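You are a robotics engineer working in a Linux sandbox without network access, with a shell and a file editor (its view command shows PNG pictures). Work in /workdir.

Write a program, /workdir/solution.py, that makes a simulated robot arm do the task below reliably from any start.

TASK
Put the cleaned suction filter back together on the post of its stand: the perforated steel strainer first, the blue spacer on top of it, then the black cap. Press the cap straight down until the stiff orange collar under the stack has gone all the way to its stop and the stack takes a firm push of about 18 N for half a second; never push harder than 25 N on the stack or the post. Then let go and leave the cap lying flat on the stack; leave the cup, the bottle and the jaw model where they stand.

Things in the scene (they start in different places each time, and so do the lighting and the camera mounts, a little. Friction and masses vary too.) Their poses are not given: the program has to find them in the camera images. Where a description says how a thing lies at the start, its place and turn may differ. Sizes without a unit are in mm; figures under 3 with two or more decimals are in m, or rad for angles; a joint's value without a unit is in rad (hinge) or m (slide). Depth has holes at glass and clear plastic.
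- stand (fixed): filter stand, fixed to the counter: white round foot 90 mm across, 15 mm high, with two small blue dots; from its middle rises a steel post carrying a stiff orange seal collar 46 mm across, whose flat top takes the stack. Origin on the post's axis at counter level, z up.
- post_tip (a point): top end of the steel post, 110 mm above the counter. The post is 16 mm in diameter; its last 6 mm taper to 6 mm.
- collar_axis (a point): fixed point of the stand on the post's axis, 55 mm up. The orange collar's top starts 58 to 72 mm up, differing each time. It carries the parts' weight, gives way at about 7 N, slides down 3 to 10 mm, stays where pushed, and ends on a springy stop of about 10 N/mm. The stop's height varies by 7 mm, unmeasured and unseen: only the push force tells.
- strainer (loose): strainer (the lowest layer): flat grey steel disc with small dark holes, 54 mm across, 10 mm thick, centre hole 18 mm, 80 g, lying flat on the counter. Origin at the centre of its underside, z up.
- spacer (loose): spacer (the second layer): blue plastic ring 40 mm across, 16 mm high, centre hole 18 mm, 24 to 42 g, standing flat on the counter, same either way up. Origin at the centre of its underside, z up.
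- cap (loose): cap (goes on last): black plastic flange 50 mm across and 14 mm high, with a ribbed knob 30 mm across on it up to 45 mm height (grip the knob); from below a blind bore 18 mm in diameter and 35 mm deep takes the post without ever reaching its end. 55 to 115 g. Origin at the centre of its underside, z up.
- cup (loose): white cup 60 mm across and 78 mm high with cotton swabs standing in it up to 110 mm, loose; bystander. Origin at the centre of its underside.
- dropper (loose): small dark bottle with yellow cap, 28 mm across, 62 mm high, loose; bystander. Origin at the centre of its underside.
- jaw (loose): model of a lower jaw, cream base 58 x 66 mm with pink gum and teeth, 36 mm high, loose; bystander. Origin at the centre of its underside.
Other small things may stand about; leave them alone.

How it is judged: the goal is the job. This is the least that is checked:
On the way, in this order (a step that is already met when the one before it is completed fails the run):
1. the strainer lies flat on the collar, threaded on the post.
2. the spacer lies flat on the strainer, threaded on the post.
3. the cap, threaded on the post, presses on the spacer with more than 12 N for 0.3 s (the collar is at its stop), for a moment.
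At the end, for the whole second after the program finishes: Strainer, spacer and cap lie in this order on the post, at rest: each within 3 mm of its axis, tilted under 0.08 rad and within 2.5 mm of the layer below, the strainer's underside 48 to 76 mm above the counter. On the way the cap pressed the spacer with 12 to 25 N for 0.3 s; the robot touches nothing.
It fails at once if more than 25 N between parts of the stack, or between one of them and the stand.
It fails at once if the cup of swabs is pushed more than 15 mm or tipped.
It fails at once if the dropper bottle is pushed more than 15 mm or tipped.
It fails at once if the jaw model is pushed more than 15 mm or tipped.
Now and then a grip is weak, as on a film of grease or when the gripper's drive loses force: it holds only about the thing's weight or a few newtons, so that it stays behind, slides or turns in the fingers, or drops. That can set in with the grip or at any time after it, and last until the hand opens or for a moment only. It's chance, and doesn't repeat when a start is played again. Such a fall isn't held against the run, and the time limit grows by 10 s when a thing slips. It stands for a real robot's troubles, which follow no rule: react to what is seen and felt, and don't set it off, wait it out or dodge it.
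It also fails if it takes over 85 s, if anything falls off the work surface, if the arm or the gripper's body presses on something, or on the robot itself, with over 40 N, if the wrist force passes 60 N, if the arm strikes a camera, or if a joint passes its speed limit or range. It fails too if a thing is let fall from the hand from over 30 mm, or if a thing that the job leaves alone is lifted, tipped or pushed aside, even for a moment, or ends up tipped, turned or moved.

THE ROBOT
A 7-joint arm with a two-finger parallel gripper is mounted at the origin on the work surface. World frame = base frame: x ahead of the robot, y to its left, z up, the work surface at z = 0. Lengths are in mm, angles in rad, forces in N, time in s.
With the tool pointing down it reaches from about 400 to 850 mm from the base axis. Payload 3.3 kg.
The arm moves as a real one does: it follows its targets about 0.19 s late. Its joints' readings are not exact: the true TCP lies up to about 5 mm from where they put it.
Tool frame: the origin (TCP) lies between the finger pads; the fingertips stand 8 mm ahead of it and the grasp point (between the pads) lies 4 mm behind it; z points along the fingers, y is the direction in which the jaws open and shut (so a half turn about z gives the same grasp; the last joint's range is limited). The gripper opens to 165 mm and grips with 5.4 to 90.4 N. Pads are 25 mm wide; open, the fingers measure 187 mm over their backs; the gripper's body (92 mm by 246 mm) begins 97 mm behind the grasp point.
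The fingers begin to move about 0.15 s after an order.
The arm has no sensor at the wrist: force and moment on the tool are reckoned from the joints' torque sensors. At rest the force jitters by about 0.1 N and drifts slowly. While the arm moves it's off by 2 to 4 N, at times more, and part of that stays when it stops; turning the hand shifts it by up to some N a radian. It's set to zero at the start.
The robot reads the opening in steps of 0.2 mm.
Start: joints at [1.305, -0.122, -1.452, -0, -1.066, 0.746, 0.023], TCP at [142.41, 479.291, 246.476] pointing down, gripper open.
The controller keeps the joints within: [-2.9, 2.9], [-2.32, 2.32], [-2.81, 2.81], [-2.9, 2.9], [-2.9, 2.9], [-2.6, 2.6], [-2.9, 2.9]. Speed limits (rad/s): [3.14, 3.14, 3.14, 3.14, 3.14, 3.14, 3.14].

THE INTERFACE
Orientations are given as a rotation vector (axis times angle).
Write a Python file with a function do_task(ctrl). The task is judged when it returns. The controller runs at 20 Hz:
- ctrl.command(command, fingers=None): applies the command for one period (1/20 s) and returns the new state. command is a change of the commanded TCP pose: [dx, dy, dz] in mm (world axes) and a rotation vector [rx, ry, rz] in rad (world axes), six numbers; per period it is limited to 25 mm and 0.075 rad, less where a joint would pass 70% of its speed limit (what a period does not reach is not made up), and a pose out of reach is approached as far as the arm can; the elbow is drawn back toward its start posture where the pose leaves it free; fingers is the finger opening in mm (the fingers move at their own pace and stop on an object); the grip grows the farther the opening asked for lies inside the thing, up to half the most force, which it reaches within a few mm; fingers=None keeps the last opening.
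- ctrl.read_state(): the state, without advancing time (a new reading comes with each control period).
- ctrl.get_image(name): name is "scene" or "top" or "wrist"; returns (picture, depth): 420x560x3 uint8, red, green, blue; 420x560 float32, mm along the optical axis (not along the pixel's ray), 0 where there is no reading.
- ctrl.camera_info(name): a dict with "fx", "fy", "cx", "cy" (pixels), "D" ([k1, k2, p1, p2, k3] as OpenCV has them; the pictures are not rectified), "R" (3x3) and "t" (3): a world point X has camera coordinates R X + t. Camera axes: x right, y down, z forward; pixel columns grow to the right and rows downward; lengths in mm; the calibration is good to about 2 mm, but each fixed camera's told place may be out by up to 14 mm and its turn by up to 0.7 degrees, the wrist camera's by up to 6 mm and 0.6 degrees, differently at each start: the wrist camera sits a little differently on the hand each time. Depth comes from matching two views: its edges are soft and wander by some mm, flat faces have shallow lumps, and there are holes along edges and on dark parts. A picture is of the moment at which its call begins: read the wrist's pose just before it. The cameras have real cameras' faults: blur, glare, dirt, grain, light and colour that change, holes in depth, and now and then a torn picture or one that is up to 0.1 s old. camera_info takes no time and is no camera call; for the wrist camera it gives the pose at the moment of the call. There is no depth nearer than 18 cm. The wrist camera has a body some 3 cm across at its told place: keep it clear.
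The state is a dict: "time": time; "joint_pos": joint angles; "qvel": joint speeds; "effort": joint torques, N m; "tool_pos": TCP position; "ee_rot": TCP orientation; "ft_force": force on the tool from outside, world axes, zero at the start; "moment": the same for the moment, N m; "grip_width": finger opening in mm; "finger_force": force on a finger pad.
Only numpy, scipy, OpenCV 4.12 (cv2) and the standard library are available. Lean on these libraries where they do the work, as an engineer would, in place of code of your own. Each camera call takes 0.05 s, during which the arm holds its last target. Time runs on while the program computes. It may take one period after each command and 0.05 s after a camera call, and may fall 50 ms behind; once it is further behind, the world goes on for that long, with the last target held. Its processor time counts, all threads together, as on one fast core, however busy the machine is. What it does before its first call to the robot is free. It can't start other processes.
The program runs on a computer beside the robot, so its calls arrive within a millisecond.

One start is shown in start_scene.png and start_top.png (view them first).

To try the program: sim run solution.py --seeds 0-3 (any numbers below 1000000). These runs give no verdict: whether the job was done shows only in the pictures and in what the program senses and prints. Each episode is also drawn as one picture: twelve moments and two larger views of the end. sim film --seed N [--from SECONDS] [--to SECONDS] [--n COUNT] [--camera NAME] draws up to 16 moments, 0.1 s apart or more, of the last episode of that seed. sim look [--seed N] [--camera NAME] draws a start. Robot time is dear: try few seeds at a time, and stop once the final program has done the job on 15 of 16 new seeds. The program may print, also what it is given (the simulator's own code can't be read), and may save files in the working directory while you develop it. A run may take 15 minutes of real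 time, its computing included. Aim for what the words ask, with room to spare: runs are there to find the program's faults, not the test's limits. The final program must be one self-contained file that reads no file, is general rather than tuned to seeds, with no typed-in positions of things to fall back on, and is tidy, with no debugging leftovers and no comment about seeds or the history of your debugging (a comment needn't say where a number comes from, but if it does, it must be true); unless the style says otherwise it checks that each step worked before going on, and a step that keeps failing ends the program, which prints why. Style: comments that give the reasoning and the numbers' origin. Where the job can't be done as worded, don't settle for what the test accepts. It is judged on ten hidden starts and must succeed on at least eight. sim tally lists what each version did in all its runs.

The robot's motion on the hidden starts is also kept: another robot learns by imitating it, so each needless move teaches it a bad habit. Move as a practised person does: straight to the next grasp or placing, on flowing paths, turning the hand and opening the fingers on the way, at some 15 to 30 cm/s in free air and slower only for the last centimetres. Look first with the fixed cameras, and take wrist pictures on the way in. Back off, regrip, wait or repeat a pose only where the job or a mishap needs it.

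View /workdir/start_scene.png

View /workdir/start_top.png

```bash
cd /workdir; ls -la; sim --help; sim run --help; nproc; python3 -c "import cv2,scipy,numpy;print(cv2.__version__,scipy.__version__,numpy.__version__)"; python3 -c "import matplotlib"
```

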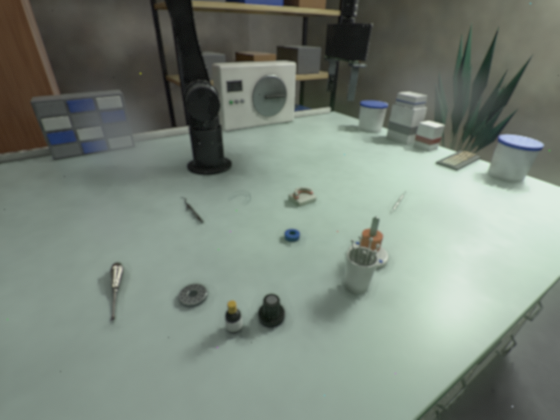

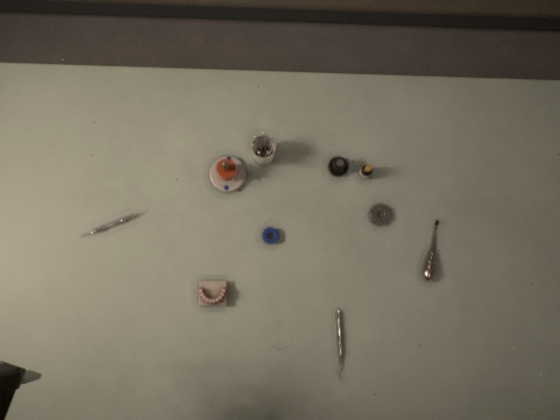

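```text
total 472
drwxr-xr-x  3 agent agent   4096 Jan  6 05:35 .
drwxr-xr-x 23 root  root    4096 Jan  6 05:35 ..
drwxr-xr-x  2 agent agent   4096 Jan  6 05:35 pics
-rw-r--r--  1 agent agent 228957 Jan  1  1970 start_scene.png
-rw-r--r--  1 agent agent 241482 Jan  1  1970 start_top.png
usage: sim [-h] {run,look,film,tally} ...

positional arguments:
  {run,look,film,tally}

options:
  -h, --help            show this help message and exit
usage: sim run [-h] [--seeds SEEDS] [--film] program

positional arguments:
  program

options:
  -h, --help     show this help message and exit
  --seeds SEEDS
  --film
4
4.12.0 1.16.1 2.3.5
Traceback (most recent call last):
  File "<string>", line 1, in <module>
    import matplotlib
ModuleNotFoundError: No module named 'matplotlib'
```

```bash
cd /workdir; mkdir -p d; cat > probe0.py <<'E'
import numpy as np, pickle, time
def do_task(ctrl):
    o={'s':ctrl.read_state()}
    for n in ('top','scene','wrist'):
        o[n]=(ctrl.camera_info(n),)+tuple(ctrl.get_image(n))
    o['top2']=(ctrl.camera_info('top'),)+tuple(ctrl.get_image('top'))
    np.set_printoptions(precision=3,suppress=True)
    print(o['s'])
    for n in ('top','scene','wrist'):
        c=o[n][0]; R=np.array(c['R']); print(n,c,-R.T@np.array(c['t']))
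    pickle.dump(o,open('/workdir/d/p0_%d.pkl'%(time.time()*1000),'wb'))
E
sim run probe0.py --seeds 0-1; ls d pics; sim look --help; sim film --help
```

```text
seed 0: ran (1.5 s)
  peaks (forces smoothed over 0.04 s; joint_speed as a share of its limit): {'wrist_N': 0.09, 'joint_speed': 0.0}
  printed:
    {'time': 0.0, 'joint_pos': array([ 1.305, -0.12 , -1.454,  0.   , -1.067,  0.744,  0.023]), 'qvel': array([-0.001, -0.   , -0.002,  0.   , -0.   ,  0.002,  0.   ]), 'effort': array([ -0.004, -22.553,  26.564,  -1.638,   2.461,   0.11 ,   0.004]), 'tool_pos': array([142.378, 478.603, 243.899]), 'ee_rot': array([ 1.876, -2.516,  0.004]), 'ft_force': array([0., 0., 0.]), 'moment': array([-0.002, -0.001, -0.003]), 'finger_force': 0.0, 'grip_width': 165.3}
    top {'fx': 532.4666666666667, 'fy': 532.4666666666667, 'cx': 284.98333333333335, 'cy': 223.5, 'D': array([-0.001,  0.   ,  0.   ,  0.   ,  0.   ]), 'R': array([[-0.013, -1.   ,  0.001],
           [-0.989,  0.013, -0.145],
           [ 0.145, -0.003, -0.989]]), 't': array([  -9.154,  540.614, 1186.978])} [ 362.248  -12.468 1252.951]
    scene {'fx': 292.0, 'fy': 292.0, 'cx': 283.0, 'cy': 215.0, 'D': array([-0.031,  0.   ,  0.   ,  0.   ,  0.   ]), 'R': array([[ 0.585,  0.811,  0.005],
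           [ 0.452, -0.321, -0.832],
           [-0.673,  0.489, -0.554]]), 't': array([-299.108, -158.53 , 1063.273])} [ 962.494 -328.613  459.091]
    wrist {'fx': 202.48566721581548, 'fy': 202.60329489291598, 'cx': 281.72108731466227, 'cy': 212.66902800658977, 'D': array([0., 0., 0., 0., 0.]), 'R': array([[ 0.959, -0.285,  0.002],
           [-0.279, -0.938,  0.208],
           [-0.058, -0.2  , -0.978]]), 't': array([ -4.895, 461.032, 552.234])} [165.152 541.237 444.212]
seed 1: ran (1.5 s)
  peaks (forces smoothed over 0.04 s; joint_speed as a share of its limit): {'wrist_N': 0.09, 'joint_speed': 0.0}
  printed:
    {'time': 0.0, 'joint_pos': array([ 1.305, -0.12 , -1.454,  0.   , -1.067,  0.744,  0.023]), 'qvel': array([-0.001,  0.   ,  0.001,  0.001, -0.   ,  0.001,  0.001]), 'effort': array([ -0.004, -22.548,  26.566,  -1.632,   2.465,   0.112,   0.004]), 'tool_pos': array([142.377, 478.601, 243.897]), 'ee_rot': array([ 1.876, -2.516,  0.004]), 'ft_force': array([0., 0., 0.]), 'moment': array([ 0.003, -0.008,  0.002]), 'finger_force': 0.0, 'grip_width': 165.3}
    top {'fx': 532.4666666666667, 'fy': 532.4666666666667, 'cx': 284.98333333333335, 'cy': 223.5, 'D': array([-0.001,  0.   ,  0.   ,  0.   ,  0.   ]), 'R': array([[-0.02 , -1.   , -0.009],
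           [-0.988,  0.021, -0.154],
           [ 0.155,  0.006, -0.988]]), 't': array([  19.44 ,  526.409, 1200.665])} [ 334.848    1.124 1267.658]
    scene {'fx': 292.0, 'fy': 292.0, 'cx': 283.0, 'cy': 215.0, 'D': array([-0.031,  0.   ,  0.   ,  0.   ,  0.   ]), 'R': array([[ 0.612,  0.791,  0.012],
           [ 0.408, -0.303, -0.862],
           [-0.678,  0.532, -0.508]]), 't': array([-322.63 , -144.338, 1051.215])} [ 968.749 -347.69   413.055]
    wrist {'fx': 202.48566721581548, 'fy': 202.60329489291598, 'cx': 281.72108731466227, 'cy': 212.66902800658977, 'D': array([0., 0., 0., 0., 0.]), 'R': array([[ 0.959, -0.285,  0.002],
           [-0.279, -0.938,  0.208],
           [-0.058, -0.2  , -0.978]]), 't': array([ -4.891, 461.033, 552.233])} [165.148 541.238 444.211]
2 run
d:
p0_1799214172823.pkl
p0_1799214172828.pkl

pics:
usage: sim look [-h] [--seed SEED] [--camera CAMERA]

options:
  -h, --help       show this help message and exit
  --seed SEED
  --camera CAMERA
usage: sim film [-h] [--seed SEED] [--from START] [--to STOP] [--n N]
                [--camera CAMERA]

options:
  -h, --help       show this help message and exit
  --seed SEED
  --from START
  --to STOP
  --n N
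  --camera CAMERA
```

```bash
cd /workdir; cat > v0.py <<'E'
import pickle,glob,numpy as np,cv2
from scipy.spatial.transform import Rotation as Ro
np.set_printoptions(precision=3,suppress=True)
rows=[]
for f in sorted(glob.glob('d/p0_*')):
    o=pickle.load(open(f,'rb'))
    a=[];b=[]
    for n in ('top','scene','wrist'):
        c,im,d=o[n]
        v,u=np.mgrid[:420,:560]
        P=np.stack([(u-c['cx'])/c['fx']*d,(v-c['cy'])/c['fy']*d,d],-1)
        W=(P-c['t'])@c['R']
        h=cv2.applyColorMap(np.clip((W[...,2]+20)*3,0,255).astype('u1'),cv2.COLORMAP_TURBO);h[d==0]=0
        a.append(im[...,::-1]);b.append(h)
    rows+= [np.hstack(a),np.hstack(b)]
    s=o['s'];R=Ro.from_rotvec(s['ee_rot']).as_matrix();c=o['wrist'][0]
    print(R, R.T@(-c['R'].T@c['t']-s['tool_pos']), R.T@c['R'].T)
cv2.imwrite('v.png',np.vstack(rows))
E
python3 v0.py
```

View /workdir/v.png

```text
[[-0.285 -0.958 -0.001]
 [-0.958  0.285 -0.004]
 [ 0.004 -0.    -1.   ]] [ -65.777   -3.979 -200.561] [[-0.     0.979  0.204]
 [-1.    -0.    -0.002]
 [-0.001 -0.204  0.979]]
[[-0.285 -0.958 -0.001]
 [-0.958  0.285 -0.004]
 [ 0.004 -0.    -1.   ]] [ -65.778   -3.976 -200.562] [[-0.     0.979  0.204]
 [-1.    -0.    -0.002]
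 [-0.001 -0.204  0.979]]
```

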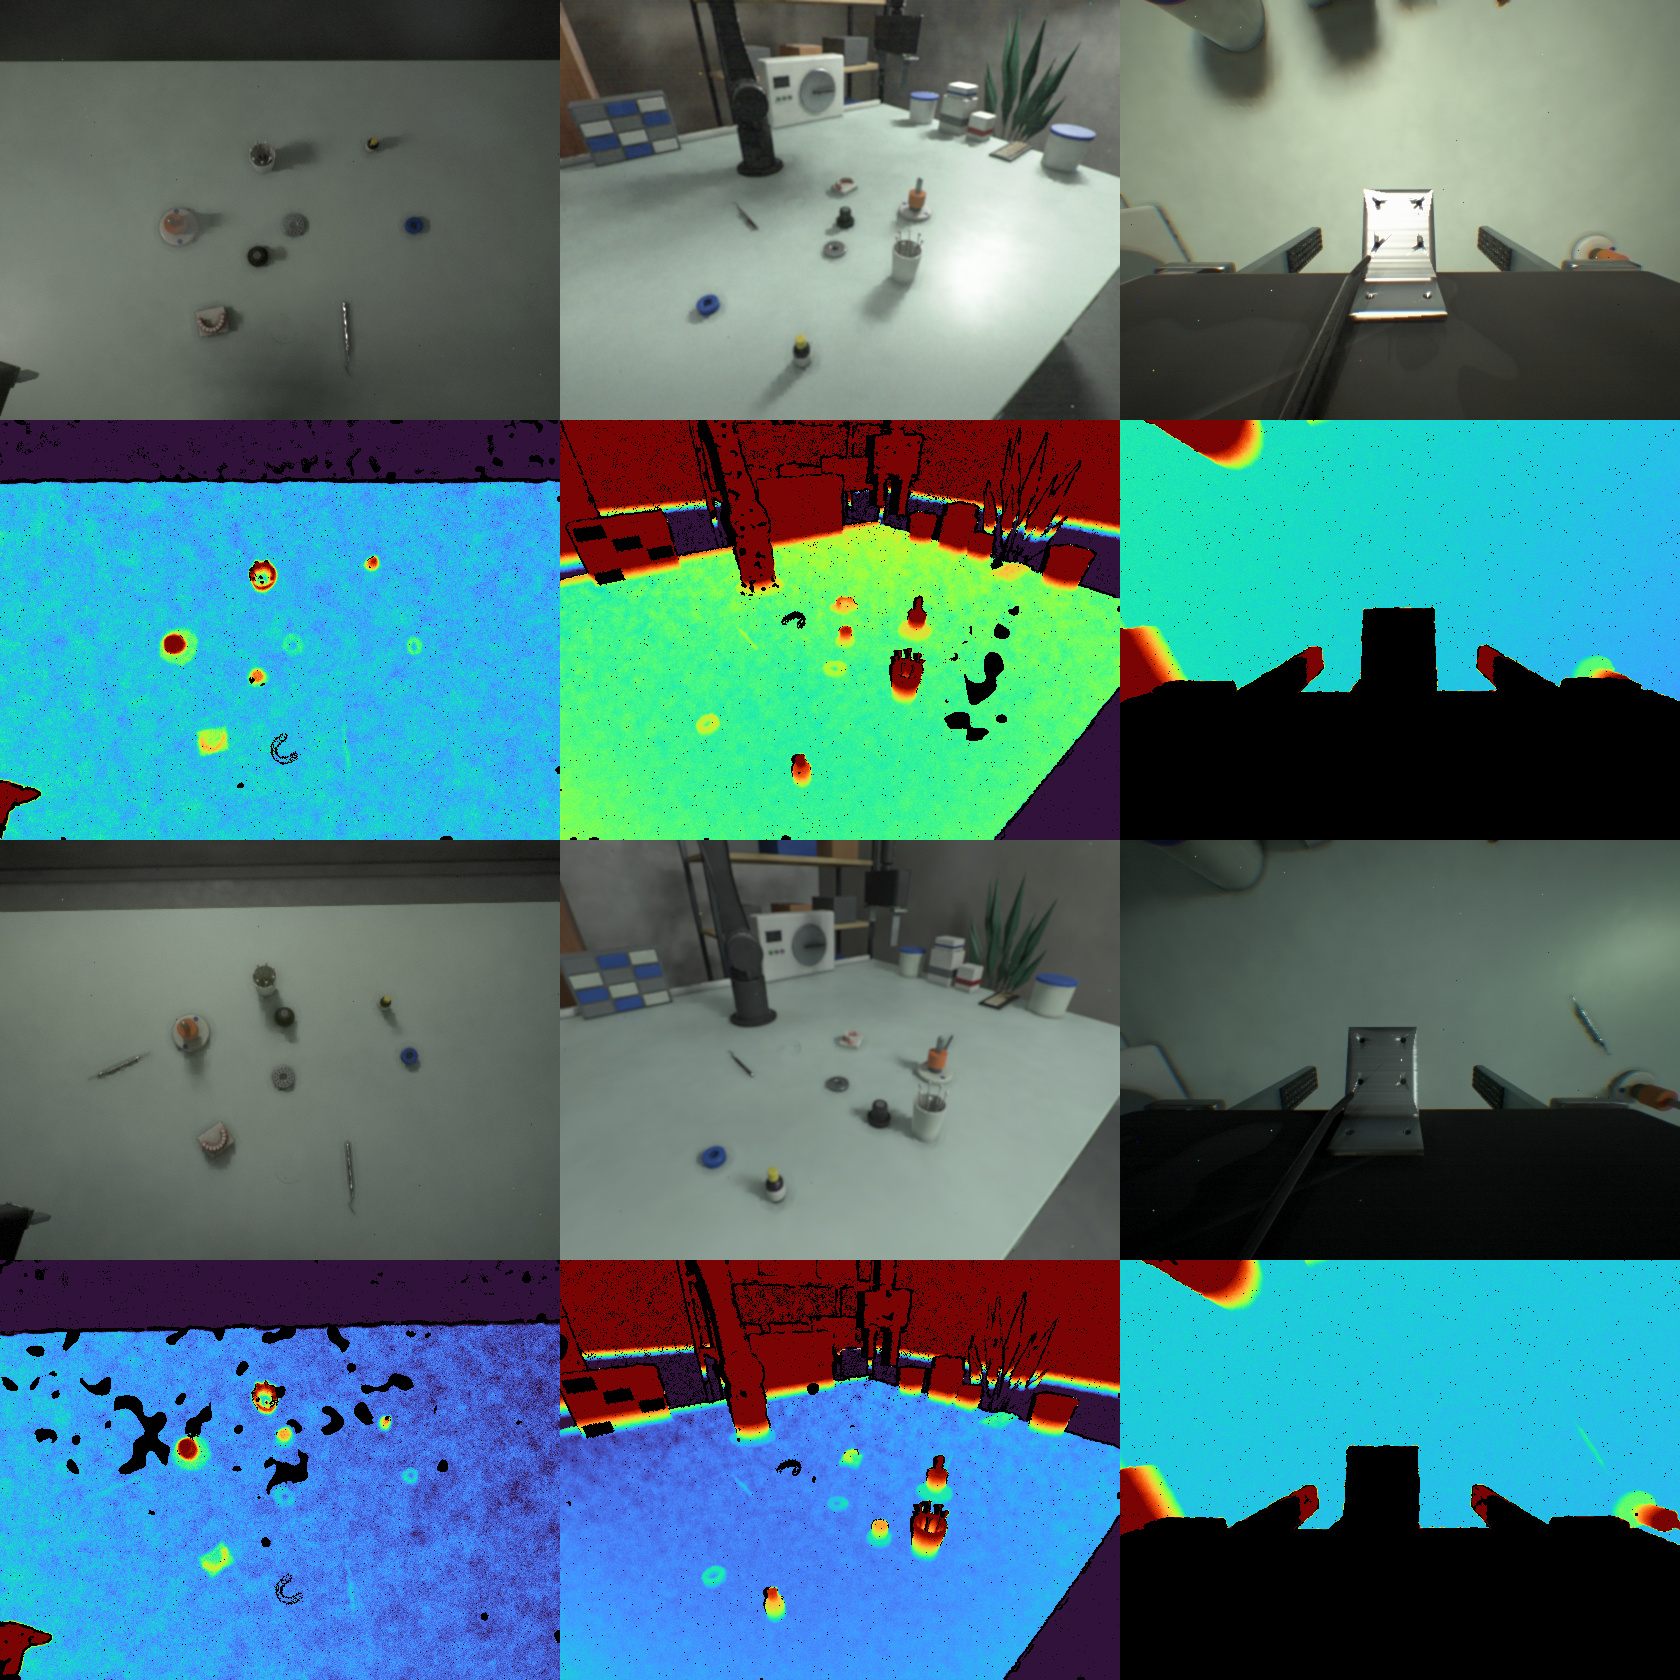

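```bash
cd /workdir; sed -i '/print(/d;/for n in (.top.,.scene.,.wrist.):$/{x;s/^/x/;/xx/{x;d};x}' probe0.py; cat probe0.py; sim run probe0.py --seeds 2-11 | tail -2; cat > v1.py <<'E'
import pickle,glob,numpy as np,cv2
a=[pickle.load(open(f,'rb'))['top'][1][...,::-1] for f in sorted(glob.glob('d/p0_*'))]
cv2.imwrite('v.png',np.vstack([np.hstack(a[i:i+3]) for i in range(0,12,3)]))
E
python3 v1.py
```

View /workdir/v.png

```text
import numpy as np, pickle, time
def do_task(ctrl):
    o={'s':ctrl.read_state()}
    for n in ('top','scene','wrist'):
        o[n]=(ctrl.camera_info(n),)+tuple(ctrl.get_image(n))
    o['top2']=(ctrl.camera_info('top'),)+tuple(ctrl.get_image('top'))
    np.set_printoptions(precision=3,suppress=True)
    pickle.dump(o,open('/workdir/d/p0_%d.pkl'%(time.time()*1000),'wb'))
  peaks (forces smoothed over 0.04 s; joint_speed as a share of its limit): {'wrist_N': 0.09, 'joint_speed': 0.0}
10 run
```

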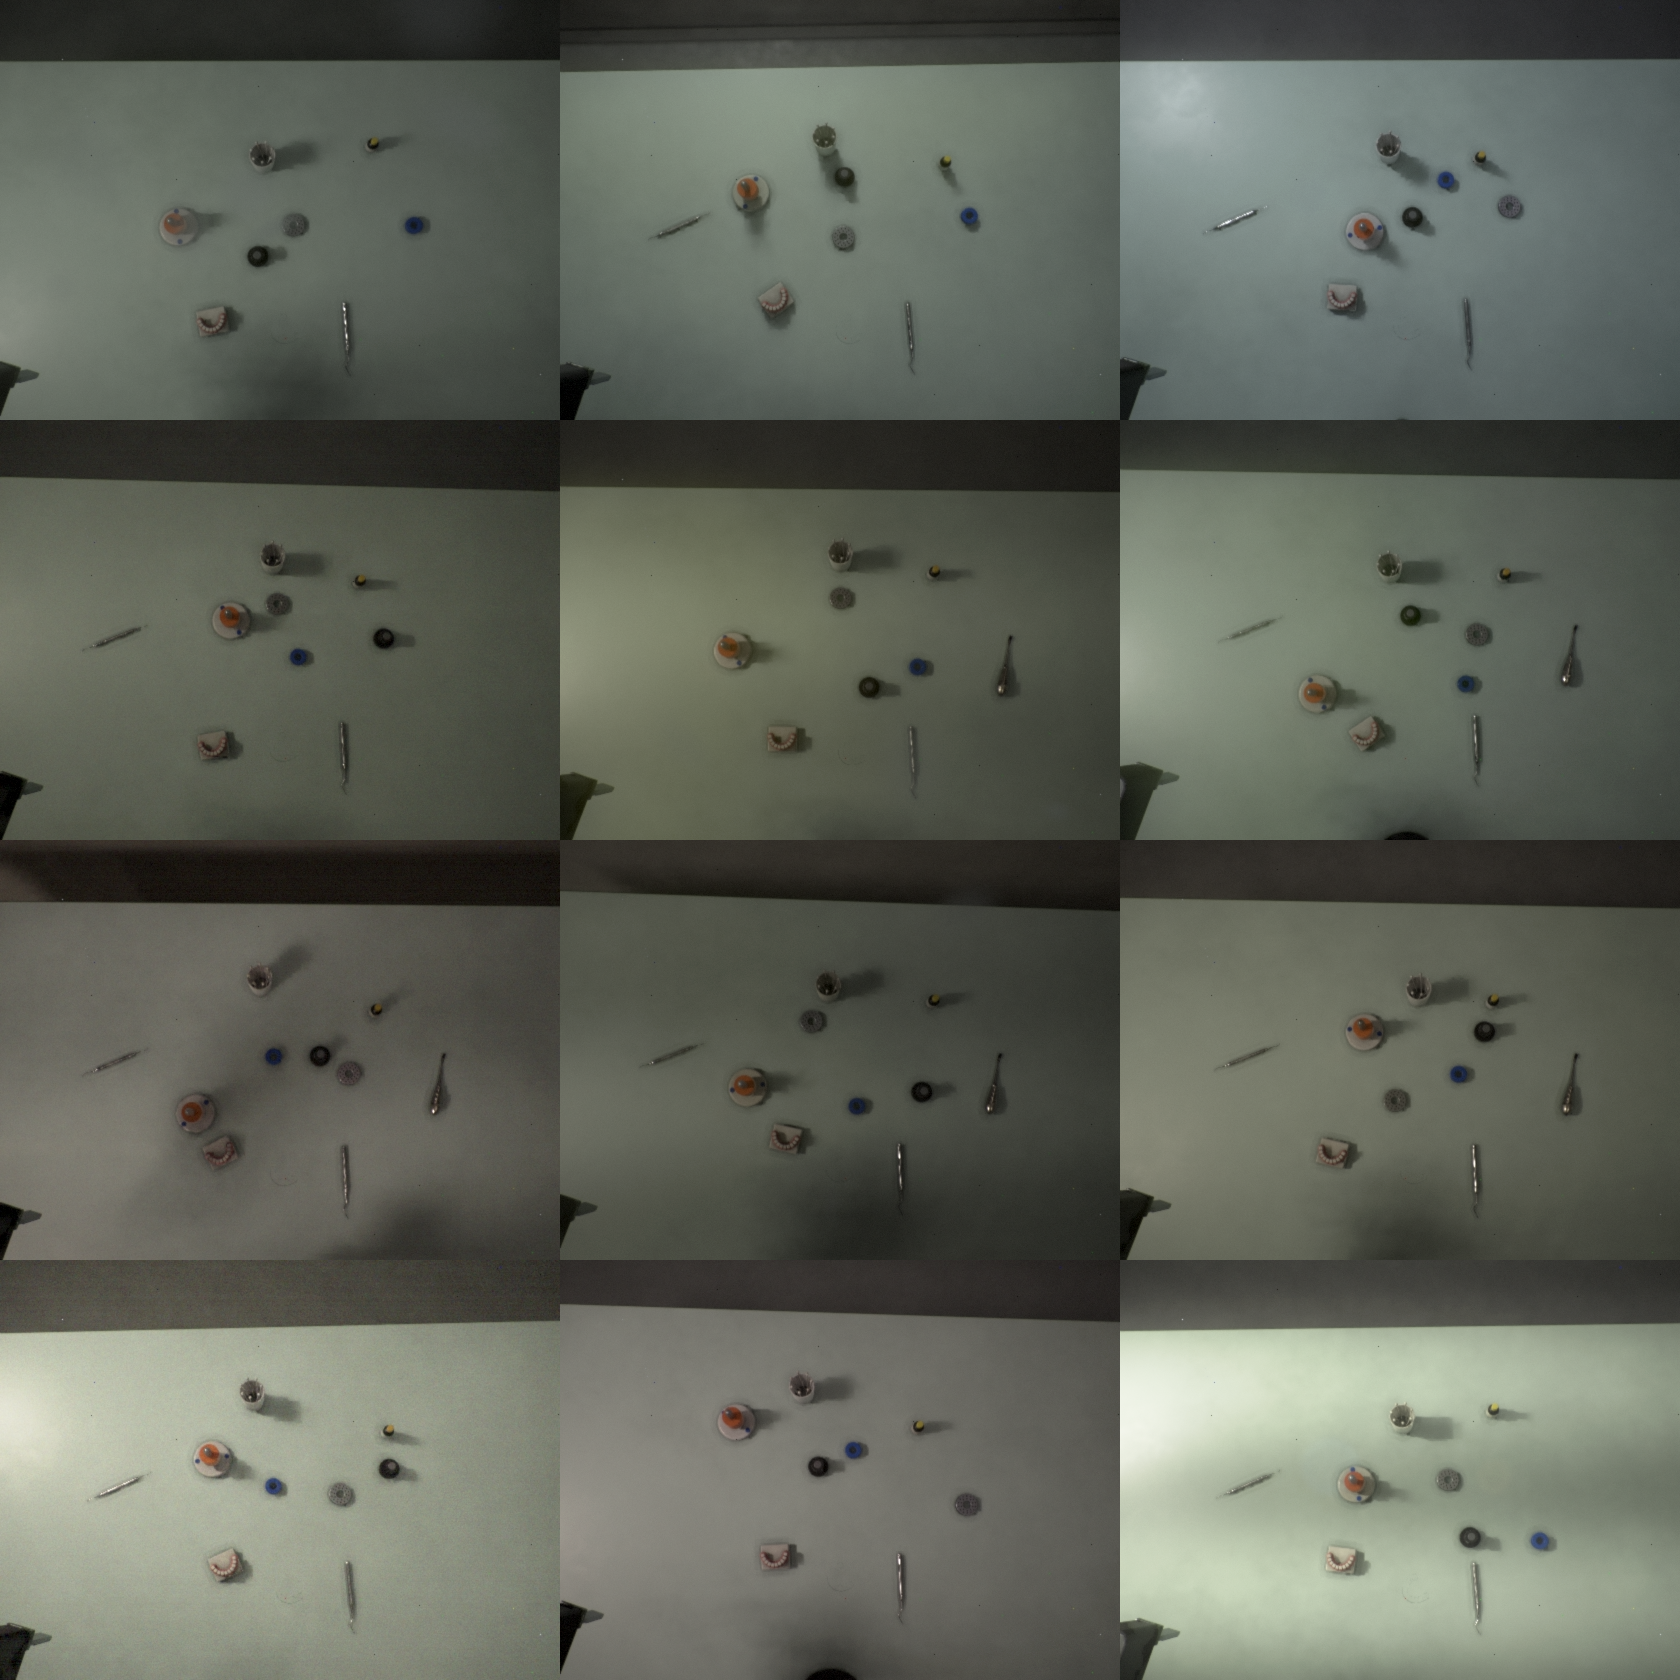

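```bash
cd /workdir; cat > v1.py <<'E'
import pickle,glob,numpy as np,cv2
a=[]
for f in sorted(glob.glob('d/p0_*')):
    c,im,d=pickle.load(open(f,'rb'))['wrist']
    im=(255*(im[175:290,140:420,::-1]/255.)**.6).astype('u1')
    a.append(cv2.resize(im,None,fx=3,fy=3,interpolation=cv2.INTER_CUBIC))
cv2.imwrite('v.png',np.vstack([np.hstack(a[i:i+2]) for i in range(0,12,2)]))
from scipy.spatial.transform import Rotation as Ro
np.set_printoptions(linewidth=250,precision=0,suppress=True)
c,im,d=pickle.load(open(sorted(glob.glob('d/p0_*'))[0],'rb'))['wrist']
print(d[222:270:2,176:208].astype(int))
E
python3 v1.py
```

View /workdir/v.png

```text
[[451 453 452 452 453 451 451 452 453 451 452 453 452 452 452 453 454 451 452 453 451 452 453 453 452 452 452 452 452 451 452 451]
 [453 452 451 453 452 452 452 452 454 452 454 453 454 454 455 455 454 454 452 454 454 454 451 453 453 453 455 452 453 452 453 454]
 [454 453 453 454 454 453 454 453 455 453 454 455 451 443 437 415 416 416 417 413 409   0 415 449 453 456 453 453 453 452 454 455]
 [454 454 455 455 455 454 455 454 454 453 435 416   0 225 216 209 209 208 206 206 207 207 209 221 257   0 456 455 455 455 455 455]
 [456 456 456 455 457 458 455   0   0   0 235 210 204 200 200 200 199 200 200 201 201 204 206 208 211 259 433 455 456 457 458 455]
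 [458 456 457 458 452   0   0   0 201 194 194 193 193 194 194 194 195 196 197 199 201 203 204 207 223 360 449 458 456 457 457 458]
 [444   0   0   0   0 191 187 187 187 188 188 189 189 190 190 191 194 194 196 198 198 202 204 208 220 281 430 459 458 459 458 458]
 [  0 188 181 181 181   0 180 181 182 183 184 184 185 186 188 190 191 193 195 197 200 203 206 208 210 239 421 461 458 459 460 461]
 [  0   0   0   0   0   0   0   0   0   0   0 183 184 184 187 189 191 195 196 200 201 203 204 206 210 240 422 460 460 461 460 460]
 [  0   0   0   0   0   0   0   0   0   0   0 180 183 184 187 190 192 195 196 196 200 201 203 209 213 234   0 451 462 462 462 461]
 [  0   0   0   0   0   0   0   0   0   0   0 181 184 185 187 189 191 192 194 197 201 204 206 207 209 221 315 421 460 462 462 462]
 [  0   0   0   0   0   0   0   0   0   0 182 183 183 185 188 187 190 192 197 197 201 202 204 206 210 218 285 397 454 464 464 464]
 [  0   0   0   0   0   0   0   0   0   0 180   0 182 183 186 188 193 193 196 198 200 202 206 209 209 212 222   0 443 464 464 465]
 [  0   0   0   0   0   0   0   0   0   0   0 180 183 185 188 189 190 192 194 197 200 204 206 206 210 220 248   0 456 464 466 465]
 [  0   0   0   0   0   0   0   0   0   0 181 182 184 184 186 188 189 193 198 200 201 203 206 214   0   0 462 466 465 465 467 467]
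 [  0   0   0   0   0   0   0   0   0   0 180 180 182 184 185 187 191 194 196 197 199 202   0   0   0 465 467 466 466 467 466 467]
 [  0   0   0   0   0   0   0   0   0   0   0 180 182 185 186 188 190 192 195 196 210   0   0 455 468 468 467 469 467 470 468 469]
 [  0   0   0   0   0   0   0   0   0   0   0 181 185 185 186 187 190 194 213   0 436 463 468 468 469 470 469 471 469 468 469 470]
 [  0   0   0   0   0   0   0   0   0   0 180 182 182 184 189 203   0   0 454 468 469 471 471 470 471 470 470 470 470 469 470 470]
 [  0   0   0   0   0   0   0   0   0   0   0 181 186 222 314 434 469 469 472 472 471 472 472 472 472 473 472 472 470 471 472 471]
 [  0   0   0   0   0   0   0   0   0   0 180 207   0 432 469 473 471 472 472 472 473 472 474 473 473 472 473 472 475 471 472 472]
 [  0   0   0   0   0   0   0   0   0 188   0   0 470 473 474 473 474 475 472 475 474 473 474 473 474 476 473 475 475 474 473 474]
 [  0   0   0   0   0   0   0 182   0   0 472 476 477 474 474 475 475 474 476 474 474 475 477 475 475 474 475 473 476 475 475 476]
 [  0   0   0   0   0   0 221   0 472 476 475 476 476 476 476 475 476 475 474 476 476 476 476 475 478 474 476 476 476 475 478 477]]
```

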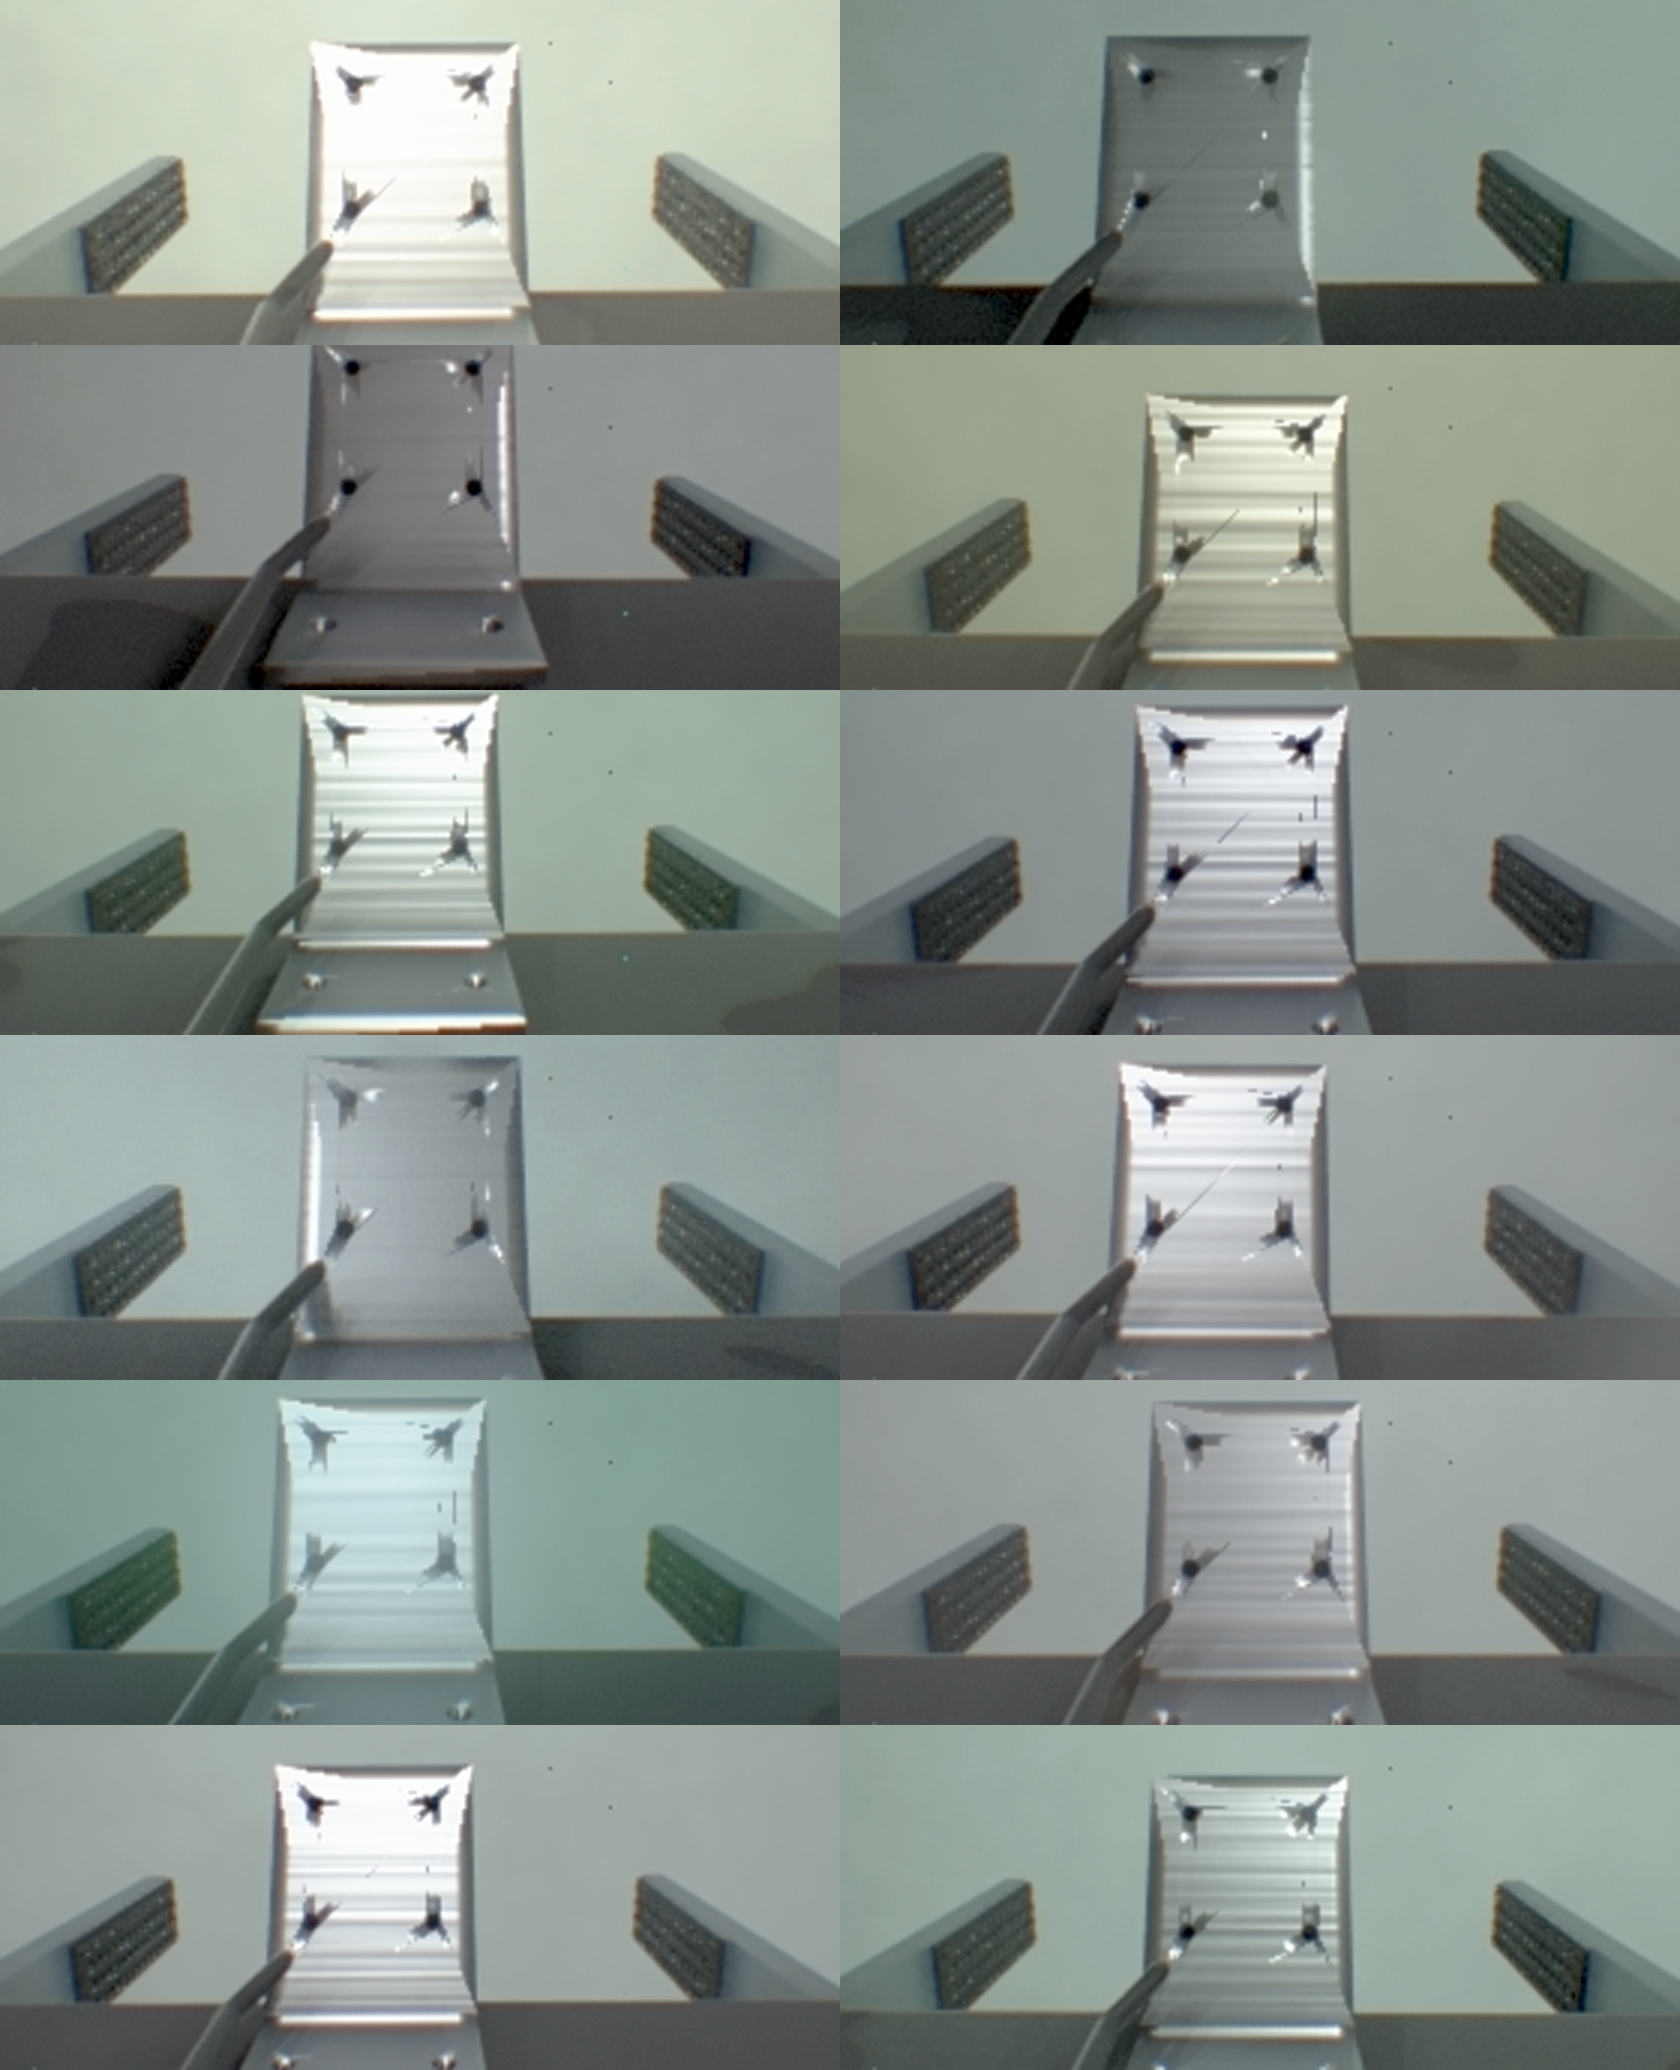

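```bash
cd /workdir; cat > vis0.py <<'E'
import numpy as np, cv2
from scipy.spatial.transform import Rotation
from scipy import ndimage
class View:
    def __init__(s,info,rgb,depth):
        s.K=np.array([[info['fx'],0,info['cx']],[0,info['fy'],info['cy']],[0,0,1.]]);s.D=np.array(info['D'],float)
        s.R=np.array(info['R'],float);s.eye=-s.R.T@np.array(info['t'],float);s.rgb=rgb;s.depth=depth
    def project(s,P):
        c=(np.asarray(P,float)-s.eye)@s.R.T; n=c[...,:2]/c[...,2:]
        n=n*(1+s.D[0]*(n*n).sum(-1,keepdims=True))
        return n*s.K.diagonal()[:2]+s.K[:2,2]
    def rays(s,uv):
        n=(np.asarray(uv,float)-s.K[:2,2])/s.K.diagonal()[:2]; m=n
        for _ in range(2): m=n/(1+s.D[0]*(m*m).sum(-1,keepdims=True))
        return np.concatenate([m,np.ones_like(m[...,:1])],-1)@s.R
    def at_height(s,uv,z):
        r=s.rays(uv); return s.eye+r*((z-s.eye[2])/r[...,2:])
    def cloud(s,step=1):
        v,u=np.mgrid[0:420:step,0:560:step]; d=s.depth[::step,::step]
        return s.eye+s.rays(np.stack([u,v],-1))*np.where(d>0,d,np.nan)[...,None]
    def level(s,pivot):
        P=s.cloud(6).reshape(-1,3); P=P[(np.abs(P[:,2])<40)&(np.hypot(*(P[:,:2]-pivot[:2]).T)<600)]
        A=np.c_[P[:,:2]-pivot[:2],np.ones(len(P))]; k=np.abs(P[:,2]-np.median(P[:,2]))<15
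        for _ in range(4):
            c=np.linalg.lstsq(A[k],P[k,2],rcond=None)[0]; e=np.abs(A@c-P[:,2]); k=e<4*np.median(e[k])
        Q=Rotation.from_rotvec([-c[1],c[0],0]).as_matrix()
        s.R=s.R@Q.T; s.eye=pivot+Q@(s.eye-pivot)-[0,0,c[2]]
        return c,np.median(e[k])
def survey(v):
    v.level(np.array([550.,0,0]))
    P=v.cloud(); H=P[...,2].astype('f4'); ok=np.isfinite(H).astype('f4'); H=np.nan_to_num(H)
    im=cv2.GaussianBlur(v.rgb,(0,0),.7)
    bg=cv2.resize(cv2.medianBlur(cv2.resize(im,(140,105),interpolation=cv2.INTER_AREA),21),(560,420))
    L=np.log((im.astype('f4')+4)/(bg.astype('f4')+4)); lum=L.mean(2)
    mm=v.eye[2]/v.K[0,0]
    y,x=np.mgrid[-24:25,-24:25]; r=np.hypot(x,y)*mm
    def ring(a,r0,r1):
        k=((r>=r0)&(r<=r1)).astype('f4'); return cv2.filter2D(a.astype('f4'),-1,k/k.sum())
    def hfrac(lo,hi,r0,r1): return (ring(ok*(H>lo)*(H<hi),r0,r1)+.1)/(ring(ok,r0,r1)+.15)
    gx=cv2.Sobel(lum,-1,1,0)/8;gy=cv2.Sobel(lum,-1,0,1)/8;g=np.hypot(gx,gy)+.02
    def rim(R):
        k=(np.abs(r-R)<1.0*mm)/np.maximum(np.hypot(x,y),1); n=(k>0).sum()
        return (cv2.filter2D(gx/g,-1,k*x)+cv2.filter2D(gy/g,-1,k*y))/n
    G=v.at_height(np.stack(np.mgrid[:420,:560][::-1],-1),0); d=np.hypot(G[...,0],G[...,1]); area=(d>330)&(d<880)
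    S={'stand':(ring(np.clip((L[...,0]-L[...,1])/.5,0,1),10,20)*hfrac(45,125,0,18),65),
       'spacer':(ring(np.clip((L[...,2]-L[...,0])/.8,0,1),10,18),16),
       'cap':(ring(np.clip(-lum/1.0,0,1)*(L[...,2]-L[...,0]<.5),12,22)*hfrac(30,55,0,11)*np.clip(rim(25),0,1),25),
       'strainer':(np.clip(rim(27),0,1)*hfrac(4,16,12,23)*hfrac(-9,16,0,12)*ring((lum>-1.1)&(L[...,2]-L[...,0]<.4),10,22),10)}
    out={}
    for n,(s,z) in S.items():
        s=s*area; _,m,_,uv=cv2.minMaxLoc(s); s2=s.copy(); cv2.circle(s2,uv,14,0,-1)
        out[n]=(v.at_height(uv,z)[:2],m,s2.max())
    return out
E
cat > t.py <<'E'
from vis0 import *
import pickle,glob,time
for f in sorted(glob.glob('d/p0_*')):
    o=pickle.load(open(f,'rb'));t=time.process_time()
    r=survey(View(*o['top'])); print(' | '.join('%s %4.0f %4.0f %.2f/%.2f'%(n,*a,b,c) for n,(a,b,c) in r.items()),'%.2f'%(time.process_time()-t))
    w=View(*o['wrist']);print('     ',w.level(o['s']['tool_pos']))
E
python3 t.py
```

```text
stand  541  238 0.56/0.08 | spacer  536 -319 0.96/0.16 | cap  467   47 0.89/0.14 | strainer  543  -40 0.57/0.21 0.27
      (array([-0.00596904,  0.00602984,  4.39765438]), np.float64(0.5731843331290092))
stand  611  235 0.81/0.10 | spacer  546 -289 0.90/0.15 | cap  646    9 0.78/0.22 | strainer  497   12 0.52/0.17 0.19
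      (array([-3.27539680e-04,  3.84896422e-03,  2.59170256e+00]), np.float64(0.5773405891834336))
stand  516   83 0.93/0.16 | spacer  634 -113 0.89/0.10 | cap  546  -31 0.80/0.19 | strainer  566 -268 0.64/0.17 0.20
      (array([ 0.00322063,  0.00582275, -0.22417609]), np.float64(0.5950513698653797))
stand  606  120 0.90/0.14 | spacer  519  -45 0.94/0.18 | cap  567 -250 0.84/0.25 | strainer  649    4 0.66/0.20 0.20
      (array([0.00690312, 0.00443529, 1.67338902]), np.float64(0.615359567208009))
stand  520  280 0.78/0.10 | spacer  484 -166 0.86/0.12 | cap  432  -51 0.89/0.18 | strainer  652   17 0.63/0.19 0.21
      (array([-2.89680331e-05,  3.36636852e-03, -2.99771002e+00]), np.float64(0.6121826916556309))
stand  397  212 0.80/0.10 | spacer  427 -139 0.78/0.10 | cap  585   -6 0.86/0.20 | strainer  545 -169 0.67/0.17 0.22
      (array([-2.64320690e-03,  4.29527364e-03,  4.27361302e+00]), np.float64(0.6168779409697498))
stand  420  190 0.91/0.13 | spacer  557    8 0.96/0.11 | cap  560 -102 0.89/0.20 | strainer  523 -174 0.49/0.17 0.21
      (array([-1.42205642e-03,  3.54122908e-03,  6.31396452e+00]), np.float64(0.5972045892199231))
stand  478  201 0.90/0.12 | spacer  437  -57 0.89/0.10 | cap  472 -211 0.88/0.19 | strainer  638   50 0.64/0.18 0.21
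      (array([6.82591209e-03, 2.42865580e-03, 4.44869931e+00]), np.float64(0.5935553977602182))
stand  611  109 0.86/0.10 | spacer  516 -117 0.96/0.11 | cap  622 -178 0.84/0.19 | strainer  451   27 0.69/0.17 0.20
      (array([ 3.04926882e-03, -8.24274674e-04,  2.99389887e+00]), np.float64(0.5782783828334132))
stand  625  172 0.89/0.14 | spacer  550   23 0.82/0.14 | cap  584 -258 0.79/0.24 | strainer  524 -139 0.59/0.20 0.21
      (array([0.00608135, 0.01113999, 3.51889216]), np.float64(0.6066198104711109))
stand  653  248 0.88/0.12 | spacer  595  -35 0.94/0.09 | cap  556   49 0.86/0.21 | strainer  469 -312 0.54/0.20 0.20
      (array([-2.23549178e-03,  6.96074795e-03, -2.68757337e+00]), np.float64(0.5892477167575163))
stand  527  127 0.84/0.09 | spacer  389 -308 0.79/0.13 | cap  397 -145 0.82/0.15 | strainer  535  -99 0.59/0.17 0.20
      (array([0.01019971, 0.00151333, 0.84608064]), np.float64(0.5954174901126106))
```

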